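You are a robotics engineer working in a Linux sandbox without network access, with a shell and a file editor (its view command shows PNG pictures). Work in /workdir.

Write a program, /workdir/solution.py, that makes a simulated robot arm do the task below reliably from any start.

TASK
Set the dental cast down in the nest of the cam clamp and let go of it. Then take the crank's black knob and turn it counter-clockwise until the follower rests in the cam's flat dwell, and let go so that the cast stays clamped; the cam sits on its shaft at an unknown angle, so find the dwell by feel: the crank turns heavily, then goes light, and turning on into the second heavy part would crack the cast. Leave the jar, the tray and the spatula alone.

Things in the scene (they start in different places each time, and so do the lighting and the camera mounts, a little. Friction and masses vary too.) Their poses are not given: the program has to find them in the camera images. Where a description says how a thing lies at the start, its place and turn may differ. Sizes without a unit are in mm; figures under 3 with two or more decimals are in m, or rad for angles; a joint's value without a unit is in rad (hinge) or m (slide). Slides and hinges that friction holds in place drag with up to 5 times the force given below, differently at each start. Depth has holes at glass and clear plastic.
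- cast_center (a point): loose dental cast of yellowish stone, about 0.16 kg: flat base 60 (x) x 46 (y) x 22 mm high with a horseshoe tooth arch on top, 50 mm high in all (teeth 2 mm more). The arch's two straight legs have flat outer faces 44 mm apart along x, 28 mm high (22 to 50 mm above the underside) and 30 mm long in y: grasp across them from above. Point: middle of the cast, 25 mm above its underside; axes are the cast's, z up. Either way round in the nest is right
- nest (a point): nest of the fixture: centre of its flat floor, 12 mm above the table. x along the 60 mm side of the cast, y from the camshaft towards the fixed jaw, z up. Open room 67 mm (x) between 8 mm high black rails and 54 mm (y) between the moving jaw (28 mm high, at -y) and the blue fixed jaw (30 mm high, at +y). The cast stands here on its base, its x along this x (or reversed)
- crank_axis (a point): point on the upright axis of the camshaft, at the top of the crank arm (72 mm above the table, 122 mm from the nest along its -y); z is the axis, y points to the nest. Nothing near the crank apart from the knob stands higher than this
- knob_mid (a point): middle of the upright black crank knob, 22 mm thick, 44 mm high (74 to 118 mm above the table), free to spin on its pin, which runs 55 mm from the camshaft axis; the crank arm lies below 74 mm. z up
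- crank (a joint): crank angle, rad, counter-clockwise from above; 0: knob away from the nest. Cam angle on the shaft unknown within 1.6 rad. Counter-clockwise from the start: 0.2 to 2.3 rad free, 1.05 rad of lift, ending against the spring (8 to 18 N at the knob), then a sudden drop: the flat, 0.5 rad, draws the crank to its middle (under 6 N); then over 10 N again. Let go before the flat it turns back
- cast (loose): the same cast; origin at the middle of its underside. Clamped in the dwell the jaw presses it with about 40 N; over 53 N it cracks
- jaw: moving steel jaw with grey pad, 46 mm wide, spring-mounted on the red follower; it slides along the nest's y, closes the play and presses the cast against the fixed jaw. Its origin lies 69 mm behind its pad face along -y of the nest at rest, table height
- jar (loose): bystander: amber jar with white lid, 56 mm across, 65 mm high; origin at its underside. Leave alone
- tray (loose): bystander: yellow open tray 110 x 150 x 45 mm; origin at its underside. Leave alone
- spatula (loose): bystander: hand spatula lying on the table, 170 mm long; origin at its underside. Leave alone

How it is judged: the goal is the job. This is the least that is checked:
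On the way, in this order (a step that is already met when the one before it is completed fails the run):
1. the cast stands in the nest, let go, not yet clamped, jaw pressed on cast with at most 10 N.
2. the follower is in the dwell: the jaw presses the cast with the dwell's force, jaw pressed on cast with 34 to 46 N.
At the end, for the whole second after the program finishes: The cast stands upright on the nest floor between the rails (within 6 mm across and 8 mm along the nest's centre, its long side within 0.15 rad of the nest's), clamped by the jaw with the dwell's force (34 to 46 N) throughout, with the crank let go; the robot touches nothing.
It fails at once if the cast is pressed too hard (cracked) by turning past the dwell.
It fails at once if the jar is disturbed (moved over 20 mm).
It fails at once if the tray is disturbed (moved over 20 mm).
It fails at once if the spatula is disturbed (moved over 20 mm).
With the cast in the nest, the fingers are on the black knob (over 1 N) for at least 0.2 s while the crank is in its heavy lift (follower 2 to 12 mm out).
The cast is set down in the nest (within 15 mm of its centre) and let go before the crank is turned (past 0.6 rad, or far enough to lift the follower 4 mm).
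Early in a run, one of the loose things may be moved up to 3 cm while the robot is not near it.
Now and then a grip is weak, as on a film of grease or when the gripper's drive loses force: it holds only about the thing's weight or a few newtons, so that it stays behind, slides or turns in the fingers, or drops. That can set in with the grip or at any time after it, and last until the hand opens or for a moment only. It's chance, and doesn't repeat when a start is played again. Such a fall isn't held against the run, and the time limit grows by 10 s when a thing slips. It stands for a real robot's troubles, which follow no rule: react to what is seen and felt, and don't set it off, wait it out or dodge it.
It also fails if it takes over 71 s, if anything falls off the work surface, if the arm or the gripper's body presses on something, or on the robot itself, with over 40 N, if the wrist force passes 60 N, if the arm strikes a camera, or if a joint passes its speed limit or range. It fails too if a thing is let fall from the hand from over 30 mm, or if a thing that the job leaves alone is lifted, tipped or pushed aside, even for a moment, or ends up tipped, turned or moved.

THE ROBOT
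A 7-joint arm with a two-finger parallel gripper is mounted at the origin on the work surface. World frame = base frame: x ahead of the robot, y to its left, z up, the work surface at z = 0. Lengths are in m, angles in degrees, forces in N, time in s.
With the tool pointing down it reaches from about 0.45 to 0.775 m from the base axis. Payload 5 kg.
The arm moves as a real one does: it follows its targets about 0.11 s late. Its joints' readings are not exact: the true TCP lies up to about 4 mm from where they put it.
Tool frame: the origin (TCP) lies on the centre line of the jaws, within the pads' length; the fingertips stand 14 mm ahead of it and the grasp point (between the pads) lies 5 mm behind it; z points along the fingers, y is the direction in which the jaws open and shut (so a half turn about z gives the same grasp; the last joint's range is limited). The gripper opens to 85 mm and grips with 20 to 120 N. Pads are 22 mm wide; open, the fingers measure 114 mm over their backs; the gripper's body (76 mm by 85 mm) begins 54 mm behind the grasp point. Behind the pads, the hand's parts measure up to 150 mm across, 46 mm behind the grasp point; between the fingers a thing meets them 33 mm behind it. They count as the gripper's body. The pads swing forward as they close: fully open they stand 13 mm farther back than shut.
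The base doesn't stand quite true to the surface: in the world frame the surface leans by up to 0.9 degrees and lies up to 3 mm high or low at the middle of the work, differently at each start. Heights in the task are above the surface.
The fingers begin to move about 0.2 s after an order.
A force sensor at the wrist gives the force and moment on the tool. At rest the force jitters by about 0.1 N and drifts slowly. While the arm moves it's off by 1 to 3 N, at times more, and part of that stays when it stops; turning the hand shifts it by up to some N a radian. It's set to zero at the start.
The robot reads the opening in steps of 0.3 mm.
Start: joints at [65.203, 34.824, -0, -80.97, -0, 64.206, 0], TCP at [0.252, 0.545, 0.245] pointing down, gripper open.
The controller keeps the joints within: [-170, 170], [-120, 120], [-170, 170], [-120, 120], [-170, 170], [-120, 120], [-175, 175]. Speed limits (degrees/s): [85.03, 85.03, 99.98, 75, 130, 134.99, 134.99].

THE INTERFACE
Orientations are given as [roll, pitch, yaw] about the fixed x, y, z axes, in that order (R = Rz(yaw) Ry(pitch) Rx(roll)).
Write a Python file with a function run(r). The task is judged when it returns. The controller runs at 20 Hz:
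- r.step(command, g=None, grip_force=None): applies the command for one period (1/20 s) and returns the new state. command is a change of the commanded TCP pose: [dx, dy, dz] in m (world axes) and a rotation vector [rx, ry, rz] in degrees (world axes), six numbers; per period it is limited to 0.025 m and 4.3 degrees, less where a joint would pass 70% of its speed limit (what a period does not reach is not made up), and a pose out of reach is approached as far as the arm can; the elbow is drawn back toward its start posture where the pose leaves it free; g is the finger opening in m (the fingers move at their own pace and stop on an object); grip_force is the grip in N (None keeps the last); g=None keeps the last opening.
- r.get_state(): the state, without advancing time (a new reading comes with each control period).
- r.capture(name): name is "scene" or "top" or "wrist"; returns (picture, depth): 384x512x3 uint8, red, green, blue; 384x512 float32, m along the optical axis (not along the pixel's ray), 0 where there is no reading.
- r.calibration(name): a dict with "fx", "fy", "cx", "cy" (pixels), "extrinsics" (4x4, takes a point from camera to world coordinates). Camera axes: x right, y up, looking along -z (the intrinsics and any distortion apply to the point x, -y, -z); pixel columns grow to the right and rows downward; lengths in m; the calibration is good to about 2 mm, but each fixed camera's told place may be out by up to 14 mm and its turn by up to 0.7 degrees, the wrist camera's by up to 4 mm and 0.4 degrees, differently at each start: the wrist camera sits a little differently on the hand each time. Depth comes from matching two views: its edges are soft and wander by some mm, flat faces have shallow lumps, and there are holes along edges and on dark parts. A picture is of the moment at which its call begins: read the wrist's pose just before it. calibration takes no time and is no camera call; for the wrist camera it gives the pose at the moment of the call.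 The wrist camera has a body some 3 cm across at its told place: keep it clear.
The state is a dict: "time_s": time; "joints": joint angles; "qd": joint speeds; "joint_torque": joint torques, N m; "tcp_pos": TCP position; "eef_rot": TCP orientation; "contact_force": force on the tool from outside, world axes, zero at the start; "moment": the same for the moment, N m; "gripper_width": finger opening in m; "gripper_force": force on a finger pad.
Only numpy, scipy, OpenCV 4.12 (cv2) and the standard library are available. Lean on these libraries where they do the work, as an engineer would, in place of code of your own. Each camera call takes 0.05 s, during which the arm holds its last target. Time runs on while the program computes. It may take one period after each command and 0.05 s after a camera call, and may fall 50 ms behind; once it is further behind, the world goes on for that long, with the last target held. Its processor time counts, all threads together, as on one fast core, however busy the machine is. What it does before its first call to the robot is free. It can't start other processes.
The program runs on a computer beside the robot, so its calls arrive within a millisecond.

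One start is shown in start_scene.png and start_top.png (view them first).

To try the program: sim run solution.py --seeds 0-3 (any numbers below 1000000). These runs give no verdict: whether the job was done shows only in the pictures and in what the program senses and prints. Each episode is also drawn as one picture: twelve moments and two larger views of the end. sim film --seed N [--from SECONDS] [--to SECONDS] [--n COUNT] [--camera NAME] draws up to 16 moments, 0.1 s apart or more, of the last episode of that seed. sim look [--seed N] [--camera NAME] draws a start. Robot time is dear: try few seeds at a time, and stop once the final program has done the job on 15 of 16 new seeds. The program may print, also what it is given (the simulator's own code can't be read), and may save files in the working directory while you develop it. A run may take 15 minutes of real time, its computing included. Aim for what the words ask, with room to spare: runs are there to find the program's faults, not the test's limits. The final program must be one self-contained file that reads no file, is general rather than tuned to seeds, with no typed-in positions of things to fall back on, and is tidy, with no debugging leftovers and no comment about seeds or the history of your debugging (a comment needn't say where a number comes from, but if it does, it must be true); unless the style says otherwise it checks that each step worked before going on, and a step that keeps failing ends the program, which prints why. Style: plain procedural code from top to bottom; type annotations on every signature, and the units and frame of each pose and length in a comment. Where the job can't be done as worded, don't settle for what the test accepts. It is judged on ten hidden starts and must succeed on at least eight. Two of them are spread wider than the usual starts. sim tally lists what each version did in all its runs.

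View /workdir/start_scene.png

View /workdir/start_top.png

```bash
cd /workdir; ls -la; sim --help; sim run --help; sim look --help; sim film --help; nproc; python3 -V
```

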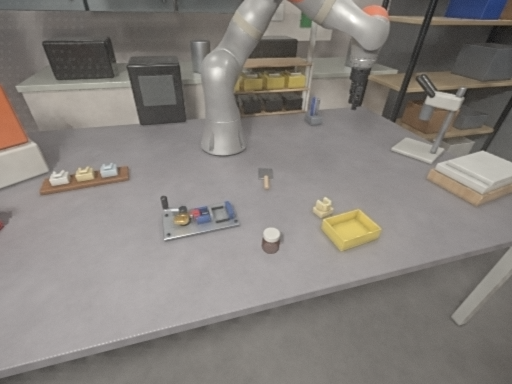

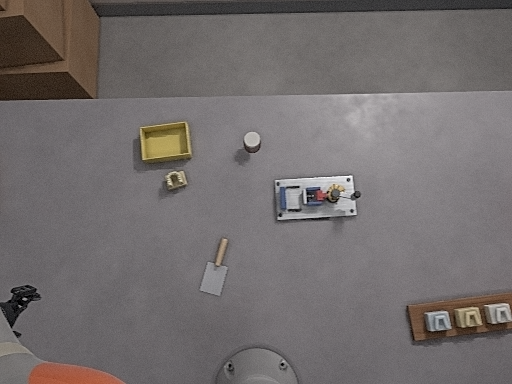

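```text
total 516
drwxr-xr-x  3 agent agent   4096 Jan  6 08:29 .
drwxr-xr-x 23 root  root    4096 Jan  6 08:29 ..
drwxr-xr-x  2 agent agent   4096 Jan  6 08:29 pics
-rw-r--r--  1 agent agent 238332 Jan  1  1970 start_scene.png
-rw-r--r--  1 agent agent 274181 Jan  1  1970 start_top.png
usage: sim [-h] {run,look,film,tally} ...

positional arguments:
  {run,look,film,tally}

options:
  -h, --help            show this help message and exit
usage: sim run [-h] [--seeds SEEDS] [--film] program

positional arguments:
  program

options:
  -h, --help     show this help message and exit
  --seeds SEEDS
  --film
usage: sim look [-h] [--seed SEED] [--camera CAMERA]

options:
  -h, --help       show this help message and exit
  --seed SEED
  --camera CAMERA
usage: sim film [-h] [--seed SEED] [--from START] [--to STOP] [--n N]
                [--camera CAMERA]

options:
  -h, --help       show this help message and exit
  --seed SEED
  --from START
  --to STOP
  --n N
  --camera CAMERA
4
Python 3.13.15
```

```bash
cd /workdir; mkdir -p d; cat > cap.py <<'E'
import numpy as np, pickle, time, os
def run(r):
    out={'s':r.get_state()}
    for n in ('top','scene','wrist'):
        out[n]=(r.calibration(n),*r.capture(n))
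    print(out['s']); print({n:out[n][0] for n in ('top','scene','wrist')})
    pickle.dump(out,open('d/start_%d.pkl'%time.time_ns(),'wb'))
E
time sim run cap.py --seeds 0-5 | head -80; ls d pics
```

```text
seed 0: ran (1.45 s)
  peaks (forces smoothed over 0.04 s; joint_speed as a share of its limit): {'wrist_N': 0.02, 'joint_speed': 0.0}
  printed:
    {'time_s': 0.0, 'joints': array([ 6.52008818e+01,  3.48234263e+01,  3.29767151e-03, -8.09697186e+01,
           -6.74157333e-06,  6.42011939e+01,  3.25012112e-03]), 'qd': array([-0.05241379, -0.02230883, -0.0360491 , -0.00967399,  0.01176503,
            0.03612347,  0.00650151]), 'joint_torque': array([-2.61813020e-01, -5.86246756e+01, -5.36883193e-01,  2.37760702e+01,
           -6.46942472e-01,  2.83822086e-02,  2.88000332e-02]), 'tcp_pos': array([0.25164096, 0.54469945, 0.24533528]), 'eef_rot': array([-1.79998123e+02, -5.66109052e-03,  6.52003415e+01]), 'contact_force': array([0., 0., 0.]), 'moment': array([-0.00136607, -0.00088362, -0.00205479]), 'gripper_force': 0.0, 'gripper_width': 0.08552599999999999}
    {'top': {'fx': 391.95292128292243, 'fy': 391.95292128292243, 'cx': 254.00584221261363, 'cy': 187.4807641513282, 'extrinsics': array([[-0.03093662,  0.97752828, -0.2085219 ,  0.35329263],
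           [-0.99945945, -0.03257572, -0.00443018, -0.03643572],
           [-0.01112338,  0.20827212,  0.97800766,  1.20692329],
           [ 0.        ,  0.        ,  0.        ,  1.        ]])}, 'scene': {'fx': 267.6142792685956, 'fy': 267.6142792685956, 'cx': 250.83348121085717, 'cy': 194.39649254913752, 'extrinsics': array([[ 0.30427166, -0.59318598,  0.74535169,  1.25660895],
           [ 0.95244723,  0.17612453, -0.24864517, -0.24378196],
           [ 0.01621812,  0.78556384,  0.61856805,  0.65652549],
           [ 0.        ,  0.        ,  0.        ,  1.        ]])}, 'wrist': {'fx': 387.9668274590415, 'fy': 387.9668274590415, 'cx': 255.37773333650847, 'cy': 189.86667856159428, 'extrinsics': array([[ 9.07769045e-01,  3.98495209e-01,  1.30984460e-01,
             2.67675267e-01],
           [-4.19470327e-01,  8.62431353e-01,  2.83296323e-01,
             6.25054436e-01],
           [-7.28774119e-05, -3.12111726e-01,  9.50045402e-01,
             3.72981324e-01],
           [ 0.00000000e+00,  0.00000000e+00,  0.00000000e+00,
             1.00000000e+00]])}}
seed 1: ran (1.45 s)
  peaks (forces smoothed over 0.04 s; joint_speed as a share of its limit): {'wrist_N': 0.02, 'joint_speed': 0.0}
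  printed:
    {'time_s': 0.0, 'joints': array([ 6.52029625e+01,  3.48253362e+01,  3.95275647e-04, -8.09718047e+01,
            5.95581418e-04,  6.42066930e+01, -8.63951192e-04]), 'qd': array([-0.03927714,  0.01887166,  0.03585784,  0.08350478,  0.03029031,
            0.07679221,  0.01791431]), 'joint_torque': array([-6.79002229e-01, -5.81231377e+01, -7.14072706e-01,  2.40057979e+01,
           -6.41753661e-01,  3.11971855e-03,  2.82009928e-02]), 'tcp_pos': array([0.25162428, 0.54465435, 0.24530217]), 'eef_rot': array([-1.79999238e+02,  3.83384324e-03,  6.52038918e+01]), 'contact_force': array([0., 0., 0.]), 'moment': array([ 0.00202768, -0.00463924,  0.00137257]), 'gripper_force': 0.0, 'gripper_width': 0.08552599999999999}
    {'top': {'fx': 391.95292128292243, 'fy': 391.95292128292243, 'cx': 254.00584221261363, 'cy': 187.4807641513282, 'extrinsics': array([[-0.03966198,  0.977939  , -0.2050908 ,  0.34074315],
           [-0.99912196, -0.04158696, -0.00508239, -0.01176321],
           [-0.01349937,  0.20470915,  0.97872975,  1.22194559],
           [ 0.        ,  0.        ,  0.        ,  1.        ]])}, 'scene': {'fx': 267.6142792685956, 'fy': 267.6142792685956, 'cx': 250.83348121085717, 'cy': 194.39649254913752, 'extrinsics': array([[ 0.3350521 , -0.55485816,  0.7614936 ,  1.27020005],
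           [ 0.94217573,  0.19155257, -0.27497729, -0.25687295],
           [ 0.00670734,  0.80959251,  0.58695398,  0.60138775],
           [ 0.        ,  0.        ,  0.        ,  1.        ]])}, 'wrist': {'fx': 387.9668274590415, 'fy': 387.9668274590415, 'cx': 255.37773333650847, 'cy': 189.86667856159428, 'extrinsics': array([[ 9.07769082e-01,  3.98495079e-01,  1.30984597e-01,
             2.67671907e-01],
           [-4.19470246e-01,  8.62431372e-01,  2.83296382e-01,
             6.25056417e-01],
           [-7.30116760e-05, -3.12111838e-01,  9.50045365e-01,
             3.72981704e-01],
           [ 0.00000000e+00,  0.00000000e+00,  0.00000000e+00,
             1.00000000e+00]])}}
seed 2: ran (1.45 s)
  peaks (forces smoothed over 0.04 s; joint_speed as a share of its limit): {'wrist_N': 0.03, 'joint_speed': 0.0}
  printed:
    {'time_s': 0.0, 'joints': array([ 6.52057728e+01,  3.48254074e+01,  1.73263053e-03, -8.09699092e+01,
           -1.68197159e-03,  6.42083714e+01,  5.13268319e-04]), 'qd': array([ 0.02674519,  0.00893608,  0.02644075, -0.0469226 ,  0.02007713,
            0.01253582,  0.00338466]), 'joint_torque': array([-1.58187152e-01, -5.87281889e+01, -5.20791283e-01,  2.37314514e+01,
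           -6.32753583e-01,  3.90066190e-02, -4.85945033e-03]), 'tcp_pos': array([0.25159783, 0.54467395, 0.24531334]), 'eef_rot': array([1.79999475e+02, 3.68802832e-03, 6.52074137e+01]), 'contact_force': array([0., 0., 0.]), 'moment': array([ 0.00051066,  0.00266417, -0.00145101]), 'gripper_force': 0.0, 'gripper_width': 0.08552599999999999}
    {'top': {'fx': 391.95292128292243, 'fy': 391.95292128292243, 'cx': 254.00584221261363, 'cy': 187.4807641513282, 'extrinsics': array([[-0.10413683,  0.97026126, -0.21851453,  0.34077037],
           [-0.99450904, -0.10387504,  0.01271811, -0.01246553],
           [-0.01035831,  0.2186391 ,  0.97575081,  1.23215579],
           [ 0.        ,  0.        ,  0.        ,  1.        ]])}, 'scene': {'fx': 267.6142792685956, 'fy': 267.6142792685956, 'cx': 250.83348121085717, 'cy': 194.39649254913752, 'extrinsics': array([[ 0.29044383, -0.59068583,  0.75281647,  1.2715012 ],
           [ 0.95689076,  0.18058015, -0.22748821, -0.23227984],
           [-0.00156965,  0.78643566,  0.6176702 ,  0.63275667],
           [ 0.        ,  0.        ,  0.        ,  1.        ]])}, 'wrist': {'fx': 387.9668274590415, 'fy': 387.9668274590415, 'cx': 255.37773333650847, 'cy': 189.86667856159428, 'extrinsics': array([[ 9.07769097e-01,  3.98495073e-01,  1.30984511e-01,
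             2.67667276e-01],
           [-4.19470214e-01,  8.62431397e-01,  2.83296357e-01,
             6.25055995e-01],
           [-7.29524219e-05, -3.12111779e-01,  9.50045384e-01,
             3.72982593e-01],
           [ 0.00000000e+00,  0.00000000e+00,  0.00000000e+00,
             1.00000000e+00]])}}
seed 3: ran (1.45 s)
  peaks (forces smoothed over 0.04 s; joint_speed as a share of its limit): {'wrist_N': 0.02, 'joint_speed': 0.0}
  printed:
    {'time_s': 0.0, 'joints': array([ 6.52037477e+01,  3.48250328e+01, -3.52958793e-04, -8.09701478e+01,
            3.38646913e-03,  6.42056050e+01,  1.17520408e-03]), 'qd': array([ 0.00681119,  0.02063664, -0.00505016, -0.03598856,  0.00704358,
           -0.05394674,  0.00197851]), 'joint_torque': array([ 6.72682029e-01, -5.86969146e+01, -1.23610909e-01,  2.37066694e+01,
           -5.99356949e-01,  5.59029086e-02,  3.48764496e-02]), 'tcp_pos': array([0.25162017, 0.54467752, 0.24531576]), 'eef_rot': array([-1.79997153e+02,  7.85583550e-04,  6.52008092e+01]), 'contact_force': array([0., 0., 0.]), 'moment': array([-0.00134951, -0.00187606, -0.00286883]), 'gripper_force': 0.0, 'gripper_width': 0.08552599999999999}
    {'top': {'fx': 391.95292128292243, 'fy': 391.95292128292243, 'cx': 254.00584221261363, 'cy': 187.4807641513282, 'extrinsics': array([[ 0.02339118,  0.98004763, -0.19738159,  0.33781653],
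           [-0.99971117,  0.02184082, -0.01002817, -0.02124624],
           [-0.00551711,  0.19755915,  0.98027544,  1.22664028],
           [ 0.        ,  0.        ,  0.        ,  1.        ]])}, 'scene': {'fx': 267.6142792685956, 'fy': 267.6142792685956, 'cx': 250.83348121085717, 'cy': 194.39649254913752, 'extrinsics': array([[ 2.99978886e-01, -6.02443256e-01,  7.39645044e-01,
             1.26549360e+00],
           [ 9.53945262e-01,  1.88590343e-01, -2.33285490e-01,
            -2.42081214e-01],
           [ 1.05135740e-03,  7.75561607e-01,  6.31271011e-01,
             6.42539967e-01],
           [ 0.00000000e+00,  0.00000000e+00,  0.00000000e+00,
d:
start_1799224359625602506.pkl
start_1799224359639877848.pkl
start_1799224359739656249.pkl
start_1799224359779917974.pkl
start_1799224364314473350.pkl
start_1799224364486190630.pkl

pics:

real	0m12.415s
user	0m0.039s
sys	0m0.004s
```

```bash
cd /workdir; cat > v.py <<'E'
import pickle,glob,cv2,numpy as np
fs=sorted(glob.glob('d/start_*'))
D=[pickle.load(open(f,'rb')) for f in fs]
ims=[d['top'][1] for d in D]
cv2.imwrite('a.png',np.vstack([np.hstack(ims[:3]),np.hstack(ims[3:6])])[...,::-1])
d=D[0]
def dv(z): 
    o=cv2.applyColorMap(np.clip((z-np.percentile(z[z>0],2))/(np.percentile(z[z>0],80)-np.percentile(z[z>0],2))*255,0,255).astype('u1'),cv2.COLORMAP_TURBO);o[z==0]=0;return o
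cv2.imwrite('b.png',np.vstack([np.hstack([d[n][1][...,::-1] for n in('top','scene','wrist')]),np.hstack([dv(d[n][2]) for n in('top','scene','wrist')])]))
E
python3 v.py; python3 -c "import matplotlib"; sim tally
```

View /workdir/a.png

View /workdir/b.png

```text
version 1, cap.py: 6 runs, on seeds 0-5; peak wrist force 0 N, highest fall 0 mm, largest shift of a thing to be left alone 0 mm
The program as it stands hasn't run.
Traceback (most recent call last):
  File "<string>", line 1, in <module>
    import matplotlib
ModuleNotFoundError: No module named 'matplotlib'
```

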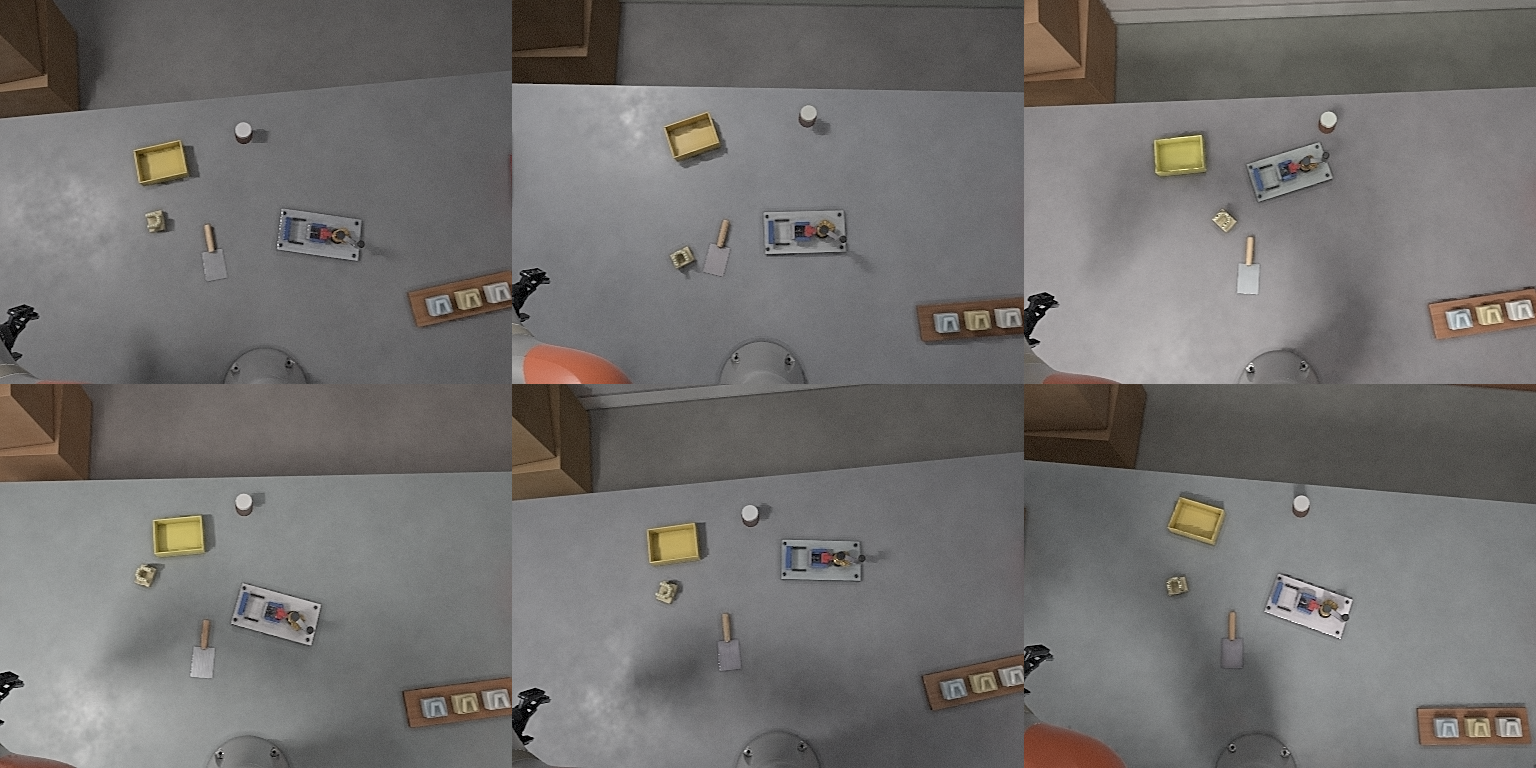

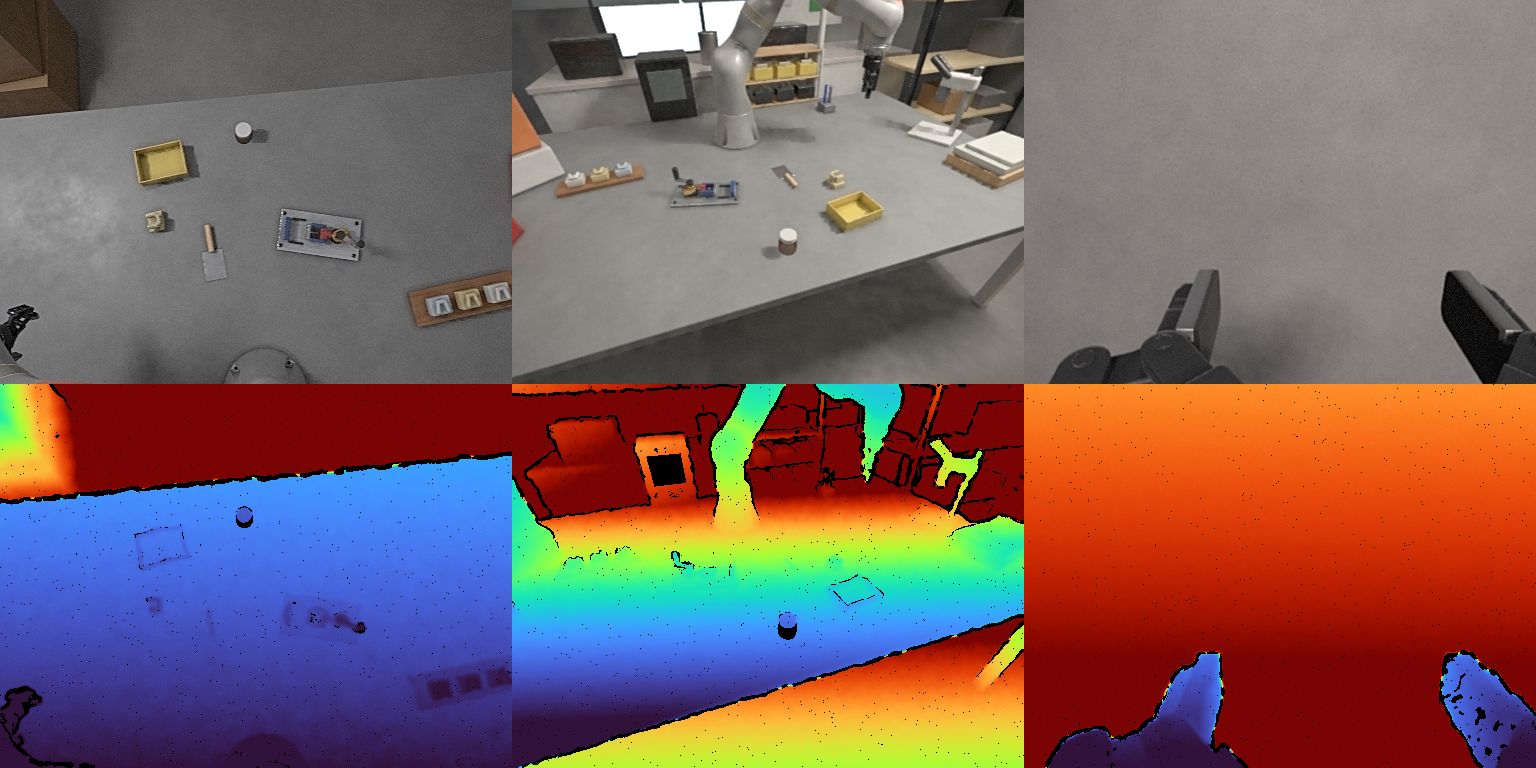

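```bash
cd /workdir; cat > lib.py <<'E'
import numpy as np, cv2
from scipy.spatial.transform import Rotation as Rot
from scipy import ndimage
def cloud(cal,dep):
    v,u=np.mgrid[:384,:512]
    p=np.stack([(u-cal['cx'])/cal['fx']*dep,-(v-cal['cy'])/cal['fy']*dep,-dep],-1)
    T=cal['extrinsics']; return p@T[:3,:3].T+T[:3,3]
def plane(P,ok):
    q=P[::4,::4][ok[::4,::4]]; q=q[abs(q[:,2])<0.04]
    A=np.c_[q[:,:2],np.ones(len(q))]; c=np.array([0,0,np.median(q[:,2])])
    for t in (0.015,0.008,0.004,0.003):
        m=abs(A@c-q[:,2])<t; c=np.linalg.lstsq(A[m],q[m,2],rcond=None)[0]
    return c
def coarse(cal,rgb,dep):
    P=cloud(cal,dep); rad=np.hypot(P[...,0],P[...,1]); ok=(dep>0)&(rad>.3)&(rad<.9)&(P[...,0]>.2)
    c=plane(P,ok); h=P[...,2]-P[...,0]*c[0]-P[...,1]*c[1]-c[2]
    hsv=cv2.cvtColor(cv2.blur(rgb,(3,3)),cv2.COLOR_RGB2HSV)
    m=ok&(h>.007)&(h<.14)
    m=cv2.morphologyEx(m.astype('u1'),cv2.MORPH_CLOSE,np.ones((3,3)))
    n,L=cv2.connectedComponents(m); out=[]
    for i in range(1,n):
        k=(L==i)&ok
        if k.sum()<40: continue
        rc=cv2.minAreaRect(P[k][:,:2].astype('f4'))
        out.append(dict(c=np.array(rc[0]),s=np.sort(rc[1]),h=np.percentile(h[k],97),hsv=np.median(hsv[k],0),k=k,blue=k&(hsv[...,0]>100)&(hsv[...,0]<125)&(hsv[...,1]>80)))
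    return out,P,h,c
E
cat > v.py <<'E'
import pickle,glob
from lib import *
np.set_printoptions(precision=3,suppress=True)
ims=[]
for f in sorted(glob.glob('d/start_*')):
    d=pickle.load(open(f,'rb')); o,P,h,c=coarse(*d['top']); print(c)
    for b in o: print(' ',b['c'],b['s'],round(b['h'],3),b['hsv'],b['blue'].sum())
    im=cv2.applyColorMap(np.clip(h/.08*255+20,0,255).astype('u1'),cv2.COLORMAP_TURBO);im[d['top'][2]==0]=0
    ims.append(cv2.resize(im[90:300,120:400],None,fx=2,fy=2,interpolation=0))
cv2.imwrite('a.png',np.vstack([np.hstack(ims[:3]),np.hstack(ims[3:6])]))
E
python3 v.py
```

View /workdir/a.png

```text
[0.006 0.013 0.004]
  [ 0.803 -0.014] [0.061 0.079] 0.068 [  0.   3. 176.] 0
  [ 0.763 -0.154] [0.027 0.043] 0.01 [120.   2. 111.] 0
  [0.73  0.259] [0.149 0.178] 0.033 [ 22. 117. 139.] 0
  [0.611 0.017] [0.024 0.034] 0.01 [120.   2. 113.] 0
  [ 0.449 -0.236] [0.156 0.296] 0.068 [114.   6. 120.] 81
  [0.536 0.293] [0.059 0.07 ] 0.047 [ 22.  53. 135.] 0
  [0.464 0.124] [0.038 0.099] 0.022 [ 15.   61.  138.5] 0
  [0.455 0.401] [0.023 0.049] 0.009 [150.   2. 139.] 0
  [ 0.23  -0.617] [0.079 0.338] 0.057 [ 12.  88. 109.] 0
  [0.312 0.656] [0.083 0.126] 0.096 [120.    2.  128.5] 0
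  [0.22  0.678] [0.058 0.061] 0.124 [120.   2. 123.] 0
[ 0.012 -0.004 -0.009]
  [ 0.831 -0.138] [0.072 0.079] 0.07 [ 26.  10. 174.] 0
  [0.751 0.244] [0.141 0.177] 0.032 [ 20.  109.  133.5] 0
  [ 0.762 -0.443] [0.024 0.029] 0.01 [113.   6. 121.] 0
  [0.551 0.528] [0.02  0.052] 0.009 [120.   5. 143.] 0
  [ 0.446 -0.133] [0.144 0.264] 0.065 [105.   3. 125.] 71
  [0.401 0.133] [0.059 0.169] 0.021 [ 16.  47. 142.] 0
  [0.361 0.246] [0.057 0.069] 0.047 [ 22.  49. 125.] 0
  [0.298 0.684] [0.06 0.17] 0.114 [113.   6. 125.] 0
  [ 0.224 -0.629] [0.066 0.32 ] 0.058 [12.  86.5 95. ] 0
[-0.016  0.009 -0.003]
  [ 0.819 -0.179] [0.065 0.074] 0.069 [ 30.  13. 195.] 0
  [0.721 0.305] [0.144 0.19 ] 0.035 [ 26. 113. 154.] 0
  [ 0.653 -0.05 ] [0.146 0.285] 0.065 [ 60.   6. 127.] 74
  [ 0.702 -0.242] [0.025 0.037] 0.011 [170.   6. 124.] 0
  [0.5   0.169] [0.056 0.075] 0.046 [ 22.  50. 161.] 0
  [ 0.482 -0.13 ] [0.021 0.039] 0.01 [170.   6. 123.] 0
  [0.402 0.089] [0.022 0.089] 0.019 [ 16.  63. 198.] 0
  [ 0.242 -0.598] [0.085 0.33 ] 0.055 [ 11.  96. 143.] 0
  [0.266 0.704] [0.11  0.112] 0.121 [170.   5. 164.] 0
[-0.003  0.011  0.007]
  [ 0.844 -0.007] [0.071 0.094] 0.068 [ 18.   7. 195.] 0
  [0.735 0.207] [0.142 0.173] 0.033 [ 25. 110. 158.] 0
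  [0.608 0.306] [0.068 0.073] 0.046 [ 23.  52. 142.] 0
  [ 0.475 -0.094] [0.143 0.258] 0.069 [ 10.   6. 140.] 86
  [0.421 0.123] [0.026 0.091] 0.021 [ 14.  72. 125.] 0
  [0.291 0.666] [0.065 0.137] 0.071 [ 75.   3. 173.] 0
  [ 0.229 -0.614] [0.062 0.323] 0.058 [ 12.  95. 112.] 0
  [ 0.241 -0.262] [0.025 0.028] 0.011 [ 75.   4. 114.] 0
[-0.     0.013 -0.004]
  [ 0.792 -0.002] [0.062 0.081] 0.07 [ 15.   2. 180.] 0
  [0.717 0.248] [0.137 0.186] 0.032 [ 22. 105. 145.] 0
  [ 0.726 -0.175] [0.023 0.033] 0.011 [120.   4. 122.] 0
  [ 0.615 -0.213] [0.147 0.284] 0.068 [ 98.   8. 122.] 137
  [0.699 0.269] [0.021 0.036] 0.01 [ 23. 121. 189.] 0
  [0.561 0.289] [0.065 0.07 ] 0.046 [ 22.  49. 142.] 0
  [0.43  0.111] [0.024 0.097] 0.02 [ 16.   59.5 127.5] 0
  [ 0.227 -0.612] [0.063 0.325] 0.058 [12. 84. 98.] 0
  [0.312 0.716] [0.034 0.097] 0.05 [120.    3.  151.5] 0
  [0.26  0.652] [0.036 0.16 ] 0.121 [120.    3.  149.5] 0
[-0.013 -0.001  0.   ]
  [ 0.842 -0.081] [0.077 0.094] 0.07 [ 15.    6.  173.5] 0
  [0.751 0.276] [0.137 0.179] 0.032 [ 22. 118. 150.] 0
  [ 0.663 -0.136] [0.027 0.07 ] 0.011 [100.   5. 140.] 0
  [0.537 0.312] [0.071 0.073] 0.046 [ 22.  52. 114.] 0
  [ 0.504 -0.117] [0.146 0.266] 0.068 [162.   8. 162.] 58
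  [0.412 0.12 ] [0.029 0.1  ] 0.02 [ 15.   68.  134.5] 0
  [0.312 0.685] [0.035 0.117] 0.062 [100.   6. 129.] 0
  [0.236 0.662] [0.045 0.104] 0.118 [100.   6. 119.] 0
  [ 0.228 -0.628] [0.056 0.348] 0.056 [ 12.  91. 115.] 0
```

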